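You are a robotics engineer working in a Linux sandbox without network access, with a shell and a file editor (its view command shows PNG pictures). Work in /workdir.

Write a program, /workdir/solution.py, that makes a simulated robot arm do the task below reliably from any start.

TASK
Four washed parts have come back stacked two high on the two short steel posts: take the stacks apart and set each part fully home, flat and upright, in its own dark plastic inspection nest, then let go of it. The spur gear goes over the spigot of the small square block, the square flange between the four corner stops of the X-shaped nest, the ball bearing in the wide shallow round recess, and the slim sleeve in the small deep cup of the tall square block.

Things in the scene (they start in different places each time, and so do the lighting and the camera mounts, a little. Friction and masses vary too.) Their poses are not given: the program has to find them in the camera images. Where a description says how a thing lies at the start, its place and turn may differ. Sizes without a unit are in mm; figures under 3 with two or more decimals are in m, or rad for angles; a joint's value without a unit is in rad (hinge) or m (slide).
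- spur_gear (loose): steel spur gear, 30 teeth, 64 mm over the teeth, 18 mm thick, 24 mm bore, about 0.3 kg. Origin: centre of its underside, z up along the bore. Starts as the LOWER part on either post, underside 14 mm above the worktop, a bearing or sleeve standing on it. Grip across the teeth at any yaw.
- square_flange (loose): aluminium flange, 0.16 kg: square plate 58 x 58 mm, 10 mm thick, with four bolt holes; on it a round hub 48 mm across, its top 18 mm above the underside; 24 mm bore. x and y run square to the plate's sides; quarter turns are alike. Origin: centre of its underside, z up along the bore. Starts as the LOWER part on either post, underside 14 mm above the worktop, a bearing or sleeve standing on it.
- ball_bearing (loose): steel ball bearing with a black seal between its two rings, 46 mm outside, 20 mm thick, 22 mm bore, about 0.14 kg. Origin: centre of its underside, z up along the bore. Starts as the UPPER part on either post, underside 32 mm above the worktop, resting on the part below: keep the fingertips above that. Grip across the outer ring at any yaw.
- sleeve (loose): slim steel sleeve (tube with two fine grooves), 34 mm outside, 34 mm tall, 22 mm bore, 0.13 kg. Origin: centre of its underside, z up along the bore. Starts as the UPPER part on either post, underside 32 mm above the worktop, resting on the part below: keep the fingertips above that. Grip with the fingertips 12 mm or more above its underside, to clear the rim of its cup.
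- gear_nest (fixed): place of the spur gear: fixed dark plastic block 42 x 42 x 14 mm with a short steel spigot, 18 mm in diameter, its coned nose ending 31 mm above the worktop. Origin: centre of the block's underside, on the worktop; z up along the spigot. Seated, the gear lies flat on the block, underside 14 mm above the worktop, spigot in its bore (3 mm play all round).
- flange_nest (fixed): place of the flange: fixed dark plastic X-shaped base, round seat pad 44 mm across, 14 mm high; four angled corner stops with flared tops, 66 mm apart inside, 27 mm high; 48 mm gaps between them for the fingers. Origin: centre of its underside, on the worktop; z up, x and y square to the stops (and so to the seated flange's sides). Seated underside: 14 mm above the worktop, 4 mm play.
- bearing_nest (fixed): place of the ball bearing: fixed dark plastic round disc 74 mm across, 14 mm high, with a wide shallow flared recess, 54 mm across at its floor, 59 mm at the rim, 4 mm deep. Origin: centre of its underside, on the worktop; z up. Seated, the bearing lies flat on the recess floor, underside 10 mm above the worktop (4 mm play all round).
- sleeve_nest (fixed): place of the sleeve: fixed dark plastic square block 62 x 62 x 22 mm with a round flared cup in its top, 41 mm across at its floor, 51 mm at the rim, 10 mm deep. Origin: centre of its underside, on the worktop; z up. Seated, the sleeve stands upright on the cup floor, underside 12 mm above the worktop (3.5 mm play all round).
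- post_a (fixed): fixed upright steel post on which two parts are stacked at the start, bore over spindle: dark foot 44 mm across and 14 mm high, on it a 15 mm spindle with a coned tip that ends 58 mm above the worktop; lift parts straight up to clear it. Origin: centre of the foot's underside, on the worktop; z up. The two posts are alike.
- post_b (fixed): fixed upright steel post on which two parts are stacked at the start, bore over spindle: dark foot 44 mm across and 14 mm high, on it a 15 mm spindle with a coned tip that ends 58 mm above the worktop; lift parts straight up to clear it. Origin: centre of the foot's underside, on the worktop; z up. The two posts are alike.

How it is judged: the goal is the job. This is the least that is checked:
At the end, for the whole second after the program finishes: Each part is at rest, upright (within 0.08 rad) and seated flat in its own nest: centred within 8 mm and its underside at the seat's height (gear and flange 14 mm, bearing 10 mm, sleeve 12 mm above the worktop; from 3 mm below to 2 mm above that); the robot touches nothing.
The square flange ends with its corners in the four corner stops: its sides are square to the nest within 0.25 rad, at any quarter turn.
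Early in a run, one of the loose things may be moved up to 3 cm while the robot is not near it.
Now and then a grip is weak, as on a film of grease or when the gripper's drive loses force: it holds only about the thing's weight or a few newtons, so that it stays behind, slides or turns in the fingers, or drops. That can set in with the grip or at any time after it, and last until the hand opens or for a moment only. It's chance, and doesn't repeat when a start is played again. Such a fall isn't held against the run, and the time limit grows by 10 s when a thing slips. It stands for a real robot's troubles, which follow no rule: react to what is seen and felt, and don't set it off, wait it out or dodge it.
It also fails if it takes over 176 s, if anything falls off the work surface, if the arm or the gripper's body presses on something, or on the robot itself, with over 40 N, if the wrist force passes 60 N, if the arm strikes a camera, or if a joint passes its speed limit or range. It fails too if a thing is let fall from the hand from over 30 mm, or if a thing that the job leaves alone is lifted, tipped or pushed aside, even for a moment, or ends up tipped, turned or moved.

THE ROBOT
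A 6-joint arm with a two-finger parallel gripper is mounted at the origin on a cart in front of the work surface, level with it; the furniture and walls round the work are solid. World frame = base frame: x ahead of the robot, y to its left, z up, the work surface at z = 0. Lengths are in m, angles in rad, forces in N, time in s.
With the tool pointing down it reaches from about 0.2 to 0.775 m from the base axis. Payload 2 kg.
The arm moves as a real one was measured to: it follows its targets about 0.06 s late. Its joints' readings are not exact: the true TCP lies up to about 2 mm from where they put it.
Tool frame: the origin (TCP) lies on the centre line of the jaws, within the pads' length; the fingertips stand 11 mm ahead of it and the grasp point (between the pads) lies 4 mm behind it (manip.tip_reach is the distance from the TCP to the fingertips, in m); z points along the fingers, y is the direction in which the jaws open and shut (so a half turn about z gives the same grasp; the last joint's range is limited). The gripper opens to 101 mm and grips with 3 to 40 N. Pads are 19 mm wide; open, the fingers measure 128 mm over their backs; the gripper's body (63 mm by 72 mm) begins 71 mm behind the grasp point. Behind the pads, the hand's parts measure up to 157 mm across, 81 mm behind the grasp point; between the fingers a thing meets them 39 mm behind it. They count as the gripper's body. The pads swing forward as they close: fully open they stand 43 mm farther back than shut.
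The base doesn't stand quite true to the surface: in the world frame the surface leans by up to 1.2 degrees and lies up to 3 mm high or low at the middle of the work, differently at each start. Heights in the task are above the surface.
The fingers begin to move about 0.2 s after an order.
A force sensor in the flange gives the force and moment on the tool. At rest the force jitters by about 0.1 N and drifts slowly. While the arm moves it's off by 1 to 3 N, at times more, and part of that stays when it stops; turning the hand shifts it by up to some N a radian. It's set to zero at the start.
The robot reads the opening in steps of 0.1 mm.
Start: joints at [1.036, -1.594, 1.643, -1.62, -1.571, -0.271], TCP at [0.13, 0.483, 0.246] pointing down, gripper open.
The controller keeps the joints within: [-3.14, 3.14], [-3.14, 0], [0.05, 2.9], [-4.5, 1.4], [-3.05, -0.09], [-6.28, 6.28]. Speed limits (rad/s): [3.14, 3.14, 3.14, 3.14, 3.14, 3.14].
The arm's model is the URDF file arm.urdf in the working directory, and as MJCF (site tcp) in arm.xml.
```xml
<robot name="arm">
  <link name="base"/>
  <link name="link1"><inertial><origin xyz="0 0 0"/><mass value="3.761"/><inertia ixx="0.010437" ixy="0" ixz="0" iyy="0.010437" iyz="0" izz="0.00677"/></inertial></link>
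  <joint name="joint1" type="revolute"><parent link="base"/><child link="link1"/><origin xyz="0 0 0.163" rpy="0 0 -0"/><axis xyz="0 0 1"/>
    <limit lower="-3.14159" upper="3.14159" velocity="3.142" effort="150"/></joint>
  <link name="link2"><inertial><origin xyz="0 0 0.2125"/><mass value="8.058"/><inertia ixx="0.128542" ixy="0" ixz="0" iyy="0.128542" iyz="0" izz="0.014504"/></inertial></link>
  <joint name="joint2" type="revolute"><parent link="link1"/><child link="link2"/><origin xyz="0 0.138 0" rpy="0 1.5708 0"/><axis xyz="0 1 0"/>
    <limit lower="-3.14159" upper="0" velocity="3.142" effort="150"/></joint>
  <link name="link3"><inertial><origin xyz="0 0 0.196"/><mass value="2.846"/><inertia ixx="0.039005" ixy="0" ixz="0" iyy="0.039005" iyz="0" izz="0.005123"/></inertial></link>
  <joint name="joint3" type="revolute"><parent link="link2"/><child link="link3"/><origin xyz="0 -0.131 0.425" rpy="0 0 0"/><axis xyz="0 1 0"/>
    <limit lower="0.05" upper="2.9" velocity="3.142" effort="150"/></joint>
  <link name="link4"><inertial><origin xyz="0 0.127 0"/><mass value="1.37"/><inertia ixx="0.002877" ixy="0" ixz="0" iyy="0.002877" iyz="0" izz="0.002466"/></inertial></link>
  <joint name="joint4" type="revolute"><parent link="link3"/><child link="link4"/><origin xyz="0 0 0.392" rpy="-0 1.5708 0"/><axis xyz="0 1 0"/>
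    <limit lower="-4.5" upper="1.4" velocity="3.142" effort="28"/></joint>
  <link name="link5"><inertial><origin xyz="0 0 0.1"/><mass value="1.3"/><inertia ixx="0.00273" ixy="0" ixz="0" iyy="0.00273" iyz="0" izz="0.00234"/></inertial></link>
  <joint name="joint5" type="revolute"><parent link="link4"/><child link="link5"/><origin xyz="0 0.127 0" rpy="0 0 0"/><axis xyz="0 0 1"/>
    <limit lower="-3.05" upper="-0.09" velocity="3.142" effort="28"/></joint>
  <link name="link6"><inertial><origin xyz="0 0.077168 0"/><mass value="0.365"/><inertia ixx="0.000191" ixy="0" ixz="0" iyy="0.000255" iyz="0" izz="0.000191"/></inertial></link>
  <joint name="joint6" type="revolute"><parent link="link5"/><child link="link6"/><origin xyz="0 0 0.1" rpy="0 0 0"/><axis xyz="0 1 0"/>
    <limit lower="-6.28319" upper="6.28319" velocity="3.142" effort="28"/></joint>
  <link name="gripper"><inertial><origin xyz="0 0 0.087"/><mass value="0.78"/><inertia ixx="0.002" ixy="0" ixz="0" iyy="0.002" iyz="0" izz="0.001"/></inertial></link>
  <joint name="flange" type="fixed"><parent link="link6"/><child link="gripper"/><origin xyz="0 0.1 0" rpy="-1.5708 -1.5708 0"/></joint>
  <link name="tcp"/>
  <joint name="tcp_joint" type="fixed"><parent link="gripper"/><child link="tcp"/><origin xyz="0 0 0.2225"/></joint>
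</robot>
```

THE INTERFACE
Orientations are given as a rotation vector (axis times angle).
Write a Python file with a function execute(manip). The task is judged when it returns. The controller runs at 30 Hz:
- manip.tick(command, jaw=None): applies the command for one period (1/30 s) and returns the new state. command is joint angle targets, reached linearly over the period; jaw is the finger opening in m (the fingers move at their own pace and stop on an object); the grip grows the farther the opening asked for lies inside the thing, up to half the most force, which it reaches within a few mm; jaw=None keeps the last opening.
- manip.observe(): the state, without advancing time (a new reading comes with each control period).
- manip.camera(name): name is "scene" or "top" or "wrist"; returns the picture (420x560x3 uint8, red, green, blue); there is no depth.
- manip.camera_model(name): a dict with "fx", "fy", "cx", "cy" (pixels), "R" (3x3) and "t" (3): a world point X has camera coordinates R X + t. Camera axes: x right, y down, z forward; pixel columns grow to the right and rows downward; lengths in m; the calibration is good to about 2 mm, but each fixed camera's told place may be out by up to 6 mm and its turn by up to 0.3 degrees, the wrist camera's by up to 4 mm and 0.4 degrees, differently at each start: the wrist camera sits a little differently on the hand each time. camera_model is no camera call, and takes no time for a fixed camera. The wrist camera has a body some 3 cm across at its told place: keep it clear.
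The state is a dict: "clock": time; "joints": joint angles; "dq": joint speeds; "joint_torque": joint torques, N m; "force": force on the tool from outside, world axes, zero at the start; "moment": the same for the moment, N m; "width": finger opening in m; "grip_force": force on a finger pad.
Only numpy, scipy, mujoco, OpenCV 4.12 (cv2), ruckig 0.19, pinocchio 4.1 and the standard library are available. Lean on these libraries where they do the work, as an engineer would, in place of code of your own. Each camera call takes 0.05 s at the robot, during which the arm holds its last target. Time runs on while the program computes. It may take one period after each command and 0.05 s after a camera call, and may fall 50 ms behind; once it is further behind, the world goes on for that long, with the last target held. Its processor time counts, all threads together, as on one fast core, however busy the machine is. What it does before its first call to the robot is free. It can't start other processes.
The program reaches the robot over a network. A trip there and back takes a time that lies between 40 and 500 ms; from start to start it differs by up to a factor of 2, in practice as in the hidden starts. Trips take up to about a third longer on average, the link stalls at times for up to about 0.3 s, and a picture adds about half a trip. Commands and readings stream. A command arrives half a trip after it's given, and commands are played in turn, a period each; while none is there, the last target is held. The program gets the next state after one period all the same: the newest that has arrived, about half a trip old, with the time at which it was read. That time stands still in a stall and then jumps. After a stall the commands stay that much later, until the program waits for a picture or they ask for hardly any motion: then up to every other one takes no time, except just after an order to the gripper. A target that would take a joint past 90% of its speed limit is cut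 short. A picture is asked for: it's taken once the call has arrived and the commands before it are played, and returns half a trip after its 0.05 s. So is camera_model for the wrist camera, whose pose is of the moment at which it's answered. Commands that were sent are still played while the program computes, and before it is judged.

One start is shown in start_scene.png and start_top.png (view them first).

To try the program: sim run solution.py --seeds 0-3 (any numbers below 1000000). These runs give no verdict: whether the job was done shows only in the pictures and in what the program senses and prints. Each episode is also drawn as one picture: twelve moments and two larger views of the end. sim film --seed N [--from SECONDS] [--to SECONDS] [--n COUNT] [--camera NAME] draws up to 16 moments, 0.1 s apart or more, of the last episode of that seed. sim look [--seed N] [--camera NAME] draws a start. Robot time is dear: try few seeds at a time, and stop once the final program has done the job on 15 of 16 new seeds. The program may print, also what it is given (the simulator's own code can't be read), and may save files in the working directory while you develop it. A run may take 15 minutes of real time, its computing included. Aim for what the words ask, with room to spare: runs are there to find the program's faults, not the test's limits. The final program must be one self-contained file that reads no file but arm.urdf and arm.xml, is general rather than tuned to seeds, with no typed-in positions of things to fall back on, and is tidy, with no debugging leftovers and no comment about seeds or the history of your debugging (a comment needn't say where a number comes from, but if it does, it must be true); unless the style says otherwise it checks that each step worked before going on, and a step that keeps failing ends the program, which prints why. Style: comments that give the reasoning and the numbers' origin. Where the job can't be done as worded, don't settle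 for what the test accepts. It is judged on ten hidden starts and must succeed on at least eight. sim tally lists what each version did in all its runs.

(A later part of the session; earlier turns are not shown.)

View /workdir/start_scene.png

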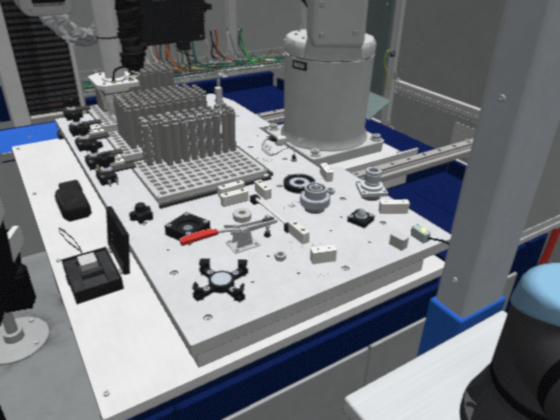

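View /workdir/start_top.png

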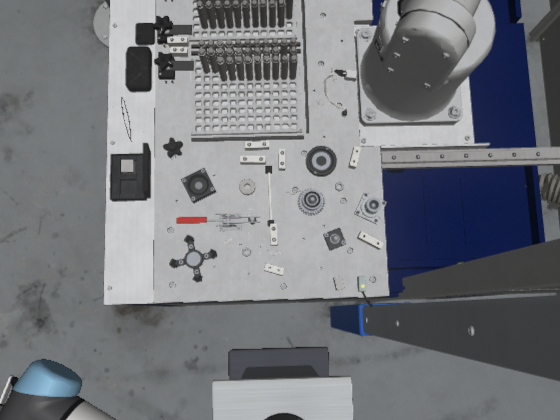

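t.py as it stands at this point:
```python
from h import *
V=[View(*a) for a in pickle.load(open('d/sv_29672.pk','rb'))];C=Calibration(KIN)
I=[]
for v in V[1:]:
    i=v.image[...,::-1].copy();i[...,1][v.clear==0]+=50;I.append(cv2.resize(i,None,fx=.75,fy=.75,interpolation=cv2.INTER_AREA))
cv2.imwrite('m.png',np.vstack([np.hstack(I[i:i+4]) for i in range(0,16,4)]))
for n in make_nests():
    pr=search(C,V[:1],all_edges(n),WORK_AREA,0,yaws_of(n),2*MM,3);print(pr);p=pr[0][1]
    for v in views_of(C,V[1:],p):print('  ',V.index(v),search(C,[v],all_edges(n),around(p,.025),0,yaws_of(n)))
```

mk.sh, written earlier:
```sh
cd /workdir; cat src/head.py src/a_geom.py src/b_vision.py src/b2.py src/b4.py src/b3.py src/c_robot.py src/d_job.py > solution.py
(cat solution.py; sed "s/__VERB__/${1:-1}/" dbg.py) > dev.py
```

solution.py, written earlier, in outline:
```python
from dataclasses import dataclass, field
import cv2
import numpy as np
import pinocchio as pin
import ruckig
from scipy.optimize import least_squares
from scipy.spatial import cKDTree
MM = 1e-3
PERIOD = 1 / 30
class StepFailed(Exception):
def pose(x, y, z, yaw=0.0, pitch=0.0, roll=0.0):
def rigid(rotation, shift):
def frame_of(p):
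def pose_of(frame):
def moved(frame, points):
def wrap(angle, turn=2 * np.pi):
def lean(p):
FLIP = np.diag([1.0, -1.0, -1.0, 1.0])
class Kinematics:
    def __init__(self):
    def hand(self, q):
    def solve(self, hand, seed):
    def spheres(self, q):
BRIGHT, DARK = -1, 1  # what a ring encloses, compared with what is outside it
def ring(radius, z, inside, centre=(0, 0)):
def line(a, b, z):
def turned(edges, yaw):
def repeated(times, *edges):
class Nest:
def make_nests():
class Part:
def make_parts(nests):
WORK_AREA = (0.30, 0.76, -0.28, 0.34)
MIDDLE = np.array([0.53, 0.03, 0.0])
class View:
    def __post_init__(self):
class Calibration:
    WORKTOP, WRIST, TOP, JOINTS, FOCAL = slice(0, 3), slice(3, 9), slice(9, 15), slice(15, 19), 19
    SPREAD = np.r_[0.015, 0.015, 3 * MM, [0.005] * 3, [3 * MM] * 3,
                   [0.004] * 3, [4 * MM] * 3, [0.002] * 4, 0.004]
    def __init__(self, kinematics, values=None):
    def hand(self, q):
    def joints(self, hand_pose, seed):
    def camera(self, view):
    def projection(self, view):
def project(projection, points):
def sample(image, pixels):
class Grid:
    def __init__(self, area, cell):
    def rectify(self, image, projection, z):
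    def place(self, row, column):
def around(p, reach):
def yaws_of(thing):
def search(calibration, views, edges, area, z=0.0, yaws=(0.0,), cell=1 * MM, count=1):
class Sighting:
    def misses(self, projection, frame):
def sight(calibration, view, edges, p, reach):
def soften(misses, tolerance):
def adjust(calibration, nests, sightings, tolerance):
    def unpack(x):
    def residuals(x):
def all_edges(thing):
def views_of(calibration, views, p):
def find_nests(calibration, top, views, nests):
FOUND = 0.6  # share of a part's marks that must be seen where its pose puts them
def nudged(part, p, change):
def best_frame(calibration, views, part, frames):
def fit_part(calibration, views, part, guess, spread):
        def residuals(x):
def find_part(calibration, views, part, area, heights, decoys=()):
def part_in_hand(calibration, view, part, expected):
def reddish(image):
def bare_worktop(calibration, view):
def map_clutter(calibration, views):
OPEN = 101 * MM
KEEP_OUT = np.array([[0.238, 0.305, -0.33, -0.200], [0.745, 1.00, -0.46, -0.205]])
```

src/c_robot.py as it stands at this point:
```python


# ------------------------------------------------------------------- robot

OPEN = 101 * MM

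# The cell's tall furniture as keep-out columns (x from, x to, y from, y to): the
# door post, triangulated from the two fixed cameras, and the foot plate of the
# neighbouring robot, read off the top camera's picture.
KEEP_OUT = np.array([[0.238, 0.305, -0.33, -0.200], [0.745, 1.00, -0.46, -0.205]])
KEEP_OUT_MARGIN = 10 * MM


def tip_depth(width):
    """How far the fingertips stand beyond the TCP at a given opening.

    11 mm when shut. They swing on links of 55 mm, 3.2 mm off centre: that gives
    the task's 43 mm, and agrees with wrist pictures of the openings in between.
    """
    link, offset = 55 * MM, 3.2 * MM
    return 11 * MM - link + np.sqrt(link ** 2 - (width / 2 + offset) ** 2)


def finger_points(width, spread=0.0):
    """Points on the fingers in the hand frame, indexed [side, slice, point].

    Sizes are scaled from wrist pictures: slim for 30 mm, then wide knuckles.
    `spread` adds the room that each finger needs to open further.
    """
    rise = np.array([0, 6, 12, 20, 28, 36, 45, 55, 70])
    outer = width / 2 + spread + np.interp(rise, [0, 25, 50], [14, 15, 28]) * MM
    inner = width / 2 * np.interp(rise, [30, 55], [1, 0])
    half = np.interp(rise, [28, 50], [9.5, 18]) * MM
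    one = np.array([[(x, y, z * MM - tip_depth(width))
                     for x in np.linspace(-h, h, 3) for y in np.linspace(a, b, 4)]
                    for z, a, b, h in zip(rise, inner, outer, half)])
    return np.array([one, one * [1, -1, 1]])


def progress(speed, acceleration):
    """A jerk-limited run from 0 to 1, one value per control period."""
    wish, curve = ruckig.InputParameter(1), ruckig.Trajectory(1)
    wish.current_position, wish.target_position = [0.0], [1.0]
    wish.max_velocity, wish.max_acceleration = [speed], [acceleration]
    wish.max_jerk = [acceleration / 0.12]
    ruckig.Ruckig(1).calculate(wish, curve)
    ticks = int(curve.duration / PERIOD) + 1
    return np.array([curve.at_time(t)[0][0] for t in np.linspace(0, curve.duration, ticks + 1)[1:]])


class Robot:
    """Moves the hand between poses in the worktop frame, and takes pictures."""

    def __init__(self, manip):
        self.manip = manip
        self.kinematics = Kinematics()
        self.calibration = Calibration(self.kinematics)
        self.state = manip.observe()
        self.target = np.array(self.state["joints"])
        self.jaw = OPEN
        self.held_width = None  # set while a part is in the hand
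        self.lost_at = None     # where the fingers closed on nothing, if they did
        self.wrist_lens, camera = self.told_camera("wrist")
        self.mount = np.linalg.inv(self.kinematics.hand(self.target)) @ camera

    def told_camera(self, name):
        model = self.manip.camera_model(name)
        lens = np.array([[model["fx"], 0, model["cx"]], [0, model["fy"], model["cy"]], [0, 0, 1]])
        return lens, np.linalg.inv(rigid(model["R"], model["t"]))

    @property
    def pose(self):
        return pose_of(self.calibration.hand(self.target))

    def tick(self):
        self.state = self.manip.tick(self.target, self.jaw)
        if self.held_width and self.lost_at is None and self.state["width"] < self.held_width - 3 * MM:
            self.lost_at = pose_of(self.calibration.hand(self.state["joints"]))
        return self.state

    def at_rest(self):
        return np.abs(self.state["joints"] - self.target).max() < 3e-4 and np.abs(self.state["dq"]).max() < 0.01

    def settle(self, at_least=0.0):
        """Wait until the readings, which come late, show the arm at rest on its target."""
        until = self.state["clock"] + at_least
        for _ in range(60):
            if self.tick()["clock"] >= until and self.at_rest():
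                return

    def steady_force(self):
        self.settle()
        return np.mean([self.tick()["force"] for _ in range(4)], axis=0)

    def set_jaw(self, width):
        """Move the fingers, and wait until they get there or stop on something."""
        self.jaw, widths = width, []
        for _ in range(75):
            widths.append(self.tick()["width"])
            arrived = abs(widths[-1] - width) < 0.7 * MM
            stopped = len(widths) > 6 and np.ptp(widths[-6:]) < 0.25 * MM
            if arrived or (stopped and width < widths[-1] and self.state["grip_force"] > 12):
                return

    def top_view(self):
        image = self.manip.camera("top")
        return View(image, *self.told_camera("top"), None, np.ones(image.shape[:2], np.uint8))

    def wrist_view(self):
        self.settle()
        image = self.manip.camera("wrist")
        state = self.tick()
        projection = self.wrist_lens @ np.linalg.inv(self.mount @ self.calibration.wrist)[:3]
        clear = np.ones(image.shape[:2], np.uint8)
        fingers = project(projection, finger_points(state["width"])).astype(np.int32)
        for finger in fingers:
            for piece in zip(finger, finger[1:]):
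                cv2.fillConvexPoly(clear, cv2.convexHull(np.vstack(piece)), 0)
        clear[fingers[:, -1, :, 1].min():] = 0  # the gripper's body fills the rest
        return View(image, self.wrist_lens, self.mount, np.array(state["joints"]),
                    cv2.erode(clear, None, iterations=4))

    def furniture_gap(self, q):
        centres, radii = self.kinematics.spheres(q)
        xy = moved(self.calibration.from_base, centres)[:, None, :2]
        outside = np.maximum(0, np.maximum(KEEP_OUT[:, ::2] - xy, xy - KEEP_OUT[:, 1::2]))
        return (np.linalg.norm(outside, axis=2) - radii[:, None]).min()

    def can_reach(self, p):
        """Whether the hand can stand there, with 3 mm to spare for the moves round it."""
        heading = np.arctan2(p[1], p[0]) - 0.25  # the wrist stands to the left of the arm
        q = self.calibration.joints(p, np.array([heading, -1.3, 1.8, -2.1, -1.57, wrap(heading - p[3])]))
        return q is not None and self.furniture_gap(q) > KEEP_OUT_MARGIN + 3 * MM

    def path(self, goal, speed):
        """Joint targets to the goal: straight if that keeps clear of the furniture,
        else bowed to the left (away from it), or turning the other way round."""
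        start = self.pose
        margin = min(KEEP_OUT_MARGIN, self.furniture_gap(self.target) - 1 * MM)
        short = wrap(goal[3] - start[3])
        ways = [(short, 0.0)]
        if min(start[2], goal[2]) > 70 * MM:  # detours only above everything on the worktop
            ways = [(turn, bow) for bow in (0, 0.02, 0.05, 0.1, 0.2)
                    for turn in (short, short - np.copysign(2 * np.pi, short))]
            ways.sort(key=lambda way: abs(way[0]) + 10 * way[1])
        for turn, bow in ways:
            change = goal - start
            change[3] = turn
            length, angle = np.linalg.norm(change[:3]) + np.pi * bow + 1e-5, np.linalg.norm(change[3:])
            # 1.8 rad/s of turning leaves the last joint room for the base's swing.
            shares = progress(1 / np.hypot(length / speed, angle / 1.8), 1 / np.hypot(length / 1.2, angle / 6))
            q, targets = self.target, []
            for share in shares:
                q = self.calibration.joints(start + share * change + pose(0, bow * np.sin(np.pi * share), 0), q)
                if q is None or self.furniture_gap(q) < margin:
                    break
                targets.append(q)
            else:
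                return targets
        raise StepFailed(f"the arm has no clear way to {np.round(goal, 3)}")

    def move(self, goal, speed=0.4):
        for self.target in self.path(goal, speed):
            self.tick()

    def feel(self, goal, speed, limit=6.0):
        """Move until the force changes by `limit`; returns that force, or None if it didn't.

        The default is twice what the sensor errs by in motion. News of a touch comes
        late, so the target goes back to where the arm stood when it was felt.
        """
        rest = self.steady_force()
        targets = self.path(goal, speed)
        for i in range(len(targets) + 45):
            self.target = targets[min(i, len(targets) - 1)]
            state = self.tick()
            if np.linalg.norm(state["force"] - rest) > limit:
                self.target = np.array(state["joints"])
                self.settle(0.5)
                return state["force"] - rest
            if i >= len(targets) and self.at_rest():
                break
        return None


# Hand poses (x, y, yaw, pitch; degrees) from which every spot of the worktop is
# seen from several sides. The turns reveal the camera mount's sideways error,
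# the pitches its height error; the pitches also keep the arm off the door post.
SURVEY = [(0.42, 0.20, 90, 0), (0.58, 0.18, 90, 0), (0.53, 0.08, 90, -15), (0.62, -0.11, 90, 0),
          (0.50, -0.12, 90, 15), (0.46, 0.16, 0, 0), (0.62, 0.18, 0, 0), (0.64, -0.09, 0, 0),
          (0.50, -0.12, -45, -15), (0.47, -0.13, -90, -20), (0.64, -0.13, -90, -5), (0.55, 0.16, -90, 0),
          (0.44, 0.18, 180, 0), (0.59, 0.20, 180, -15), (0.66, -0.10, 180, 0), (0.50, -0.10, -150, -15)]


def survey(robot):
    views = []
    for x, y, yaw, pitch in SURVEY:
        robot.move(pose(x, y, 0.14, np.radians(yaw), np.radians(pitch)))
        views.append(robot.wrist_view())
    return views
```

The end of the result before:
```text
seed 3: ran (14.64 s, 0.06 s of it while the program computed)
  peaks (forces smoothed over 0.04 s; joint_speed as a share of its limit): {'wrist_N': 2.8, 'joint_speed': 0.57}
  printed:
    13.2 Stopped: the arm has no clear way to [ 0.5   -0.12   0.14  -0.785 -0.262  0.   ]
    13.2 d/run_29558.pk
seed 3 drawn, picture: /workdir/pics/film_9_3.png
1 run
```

```bash
cd /workdir; cat > fake.py <<'E'
import pickle,numpy as np,time
from solution import *
import solution
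np.set_printoptions(precision=4,suppress=True,linewidth=170)
O=pickle.load(open('d/p0.pk','rb'))
class M:
    def __init__(s): s.q=O['q'].copy();s.t=0;s.w=.101;s.vmax=0
    def observe(s): return dict(clock=s.t,joints=s.q.copy(),dq=np.zeros(6),force=np.zeros(3),width=s.w,grip_force=0)
    def tick(s,q,j): s.vmax=max(s.vmax,abs(q-s.q).max()*30);s.q=q.copy();s.w=j;s.t+=1/30;return s.observe()
    def camera_model(s,n): return O[n][1]
    def camera(s,n): return O[n][0]
E
sed -i 's/(0.62, -0.11, 90, 0)/(0.62, -0.11, 90, 5)/; s/(0.50, -0.12, -45, -15)/(0.50, -0.12, -55, -22)/; s/(0.47, -0.13, -90, -20)/(0.46, -0.12, -100, -22)/; s/(0.50, -0.10, -150, -15)/(0.50, -0.08, -140, -18)/' src/c_robot.py; sh mk.sh; cat > t.py <<'E'
from fake import *
m=M();r=Robot(m)
for x,y,a,b in SURVEY:
    p=pose(x,y,.14,np.radians(a),np.radians(b));T=r.path(p,.4);print(x,y,a,b,round(r.furniture_gap(T[-1]),3),round(min(map(r.furniture_gap,T)),3),len(T));r.move(p)
print(m.t,m.vmax,m.q)
E
python3 t.py
```

```text
0.42 0.2 90 0 0.192 0.192 46
0.58 0.18 90 0 0.187 0.187 26
0.53 0.08 90 -15 0.071 0.071 24
0.62 -0.11 90 5 0.053 0.053 31
0.5 -0.12 90 15 0.028 0.028 24
0.46 0.16 0 0 0.166 0.028 47
0.62 0.18 0 0 0.186 0.166 26
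0.64 -0.09 0 0 0.053 0.053 34
0.5 -0.12 -55 -22 0.025 0.012 37
0.46 -0.12 -100 -22 0.043 0.025 27
0.64 -0.13 -90 -5 0.047 0.043 29
0.55 0.16 -90 0 0.18 0.047 37
0.44 0.18 180 0 0.178 0.178 41
0.59 0.2 180 -15 0.191 0.178 26
0.66 -0.1 180 0 0.051 0.051 38
0.5 -0.08 -140 -18 0.083 0.051 31
17.466666666666693 1.938844564921648 [-0.2622 -1.3637  1.6585 -1.6815 -1.8268  2.205 ]
```

```bash
cd /workdir; sed -i 's/(0.50, -0.12, -55, -22)/(0.51, -0.10, -55, -22)/; s/(0.50, -0.08, -140, -18)/(0.50, -0.12, -140, -18)/' src/c_robot.py; sh mk.sh; python3 t.py | awk '$6<0.04'; sim run dev.py --seeds 3
```

```text
0.5 -0.12 90 15 0.028 0.028 24
0.46 0.16 0 0 0.166 0.028 47
0.51 -0.1 -55 -22 0.037 0.013 33
0.46 -0.12 -100 -22 0.043 0.037 27
17.333333333333353 1.8117425706279677 [-0.3303 -1.3574  1.6555 -1.7027 -1.8387  2.1356]
seed 3: ran (98.25 s, 3.61 s of it while the program computed)
  peaks (forces smoothed over 0.04 s; joint_speed as a share of its limit): {'wrist_N': 10.53, 'joint_speed': 0.58}
  printed:
    26.2 cal [  6.5 -19.1  -2.3   3.1   3.6   2.9   0.2  -0.3   1.2  -0.   -2.5   2.5  -0.7   0.1   1.1   0.3   1.9  -2.7   1.6   0.3] [array([ 0.545 , -0.1584,  0.0172]), array([0.6143, 0.1893, 0.547 ]), array([ 0.5603, -0.0539,  0.0242]), array([0.4335, 0.217 , 1.3465])]
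    26.2  find ball bearing [ 0.4182 -0.0728  0.0321  0.0002 -0.      0.    ]
    26.2  find sleeve [ 0.6828 -0.098   0.0319  0.     -0.      0.    ]
    32.5  find ball bearing [ 0.4181 -0.0728  0.032   0.     -0.      0.    ]
    32.5  plan ball bearing [ 0.418 -0.073  0.044 -1.571 -0.087] c0.6   [ 0.56  -0.054  0.022 -1.547 -0.087] c0.0  
    39.7  inhand [ 0.0002 -0.0032 -0.0043 -0.0005 -0.1714  0.0057]
    39.7 ball bearing: moved in the fingers, putting it back to grip again
    47.5  felt [-1.0674  0.2482  7.0091] 2.2 0.003
    51.1  find ball bearing [ 0.4182 -0.0729  0.032  -0.0001  0.      0.    ]
    51.1 ball bearing: not seated, found [-142.  -19.   22.] mm from its seat
    51.1  plan ball bearing [ 0.418 -0.073  0.044 -1.571 -0.087] c0.2   [ 0.56  -0.054  0.022 -1.547 -0.087] c0.0  
    57.6  inhand [-0.0002 -0.0034 -0.0038  0.0008 -0.173  -0.0098]
    57.6 ball bearing: moved in the fingers, putting it back to grip again
    65.4  felt [-0.814   0.0619  6.0143] 2.2 0.003
    69.0  find ball bearing [ 0.4182 -0.0729  0.032  -0.0001  0.      0.    ]
    69.0 ball bearing: not seated, found [-142.  -19.   22.] mm from its seat
    69.0  plan ball bearing [ 0.418 -0.073  0.044 -1.571 -0.087] c0.2   [ 0.56  -0.054  0.022 -1.547 -0.087] c0.0  
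    75.5  inhand [ 0.     -0.0036 -0.0043  0.0001 -0.1896 -0.0011]
    75.5 ball bearing: moved in the fingers, putting it back to grip again
    83.3  felt [-1.2492  0.2515  6.4838] 2.2 0.003
    87.1  find ball bearing [ 0.4182 -0.0729  0.0319 -0.0001  0.      0.    ]
    87.1 ball bearing: not seated, found [-142.  -19.   22.] mm from its seat
    87.1  plan ball bearing [ 0.418 -0.073  0.044 -1.571 -0.087] c0.2   [ 0.56  -0.054  0.022 -1.547 -0.087] c0.0  
    93.7  inhand None
    93.7 ball bearing: slipped out on lifting
    96.8  find ball bearing [ 0.4182 -0.0729  0.032  -0.0001  0.      0.    ]
    96.8 ball bearing: not seated, found [-142.  -19.   22.] mm from its seat
    96.8 Stopped: the ball bearing is not seated after 4 attempts
    96.8 d/run_29558.pk
seed 3 drawn, picture: /workdir/pics/film_10_3.png
1 run
```

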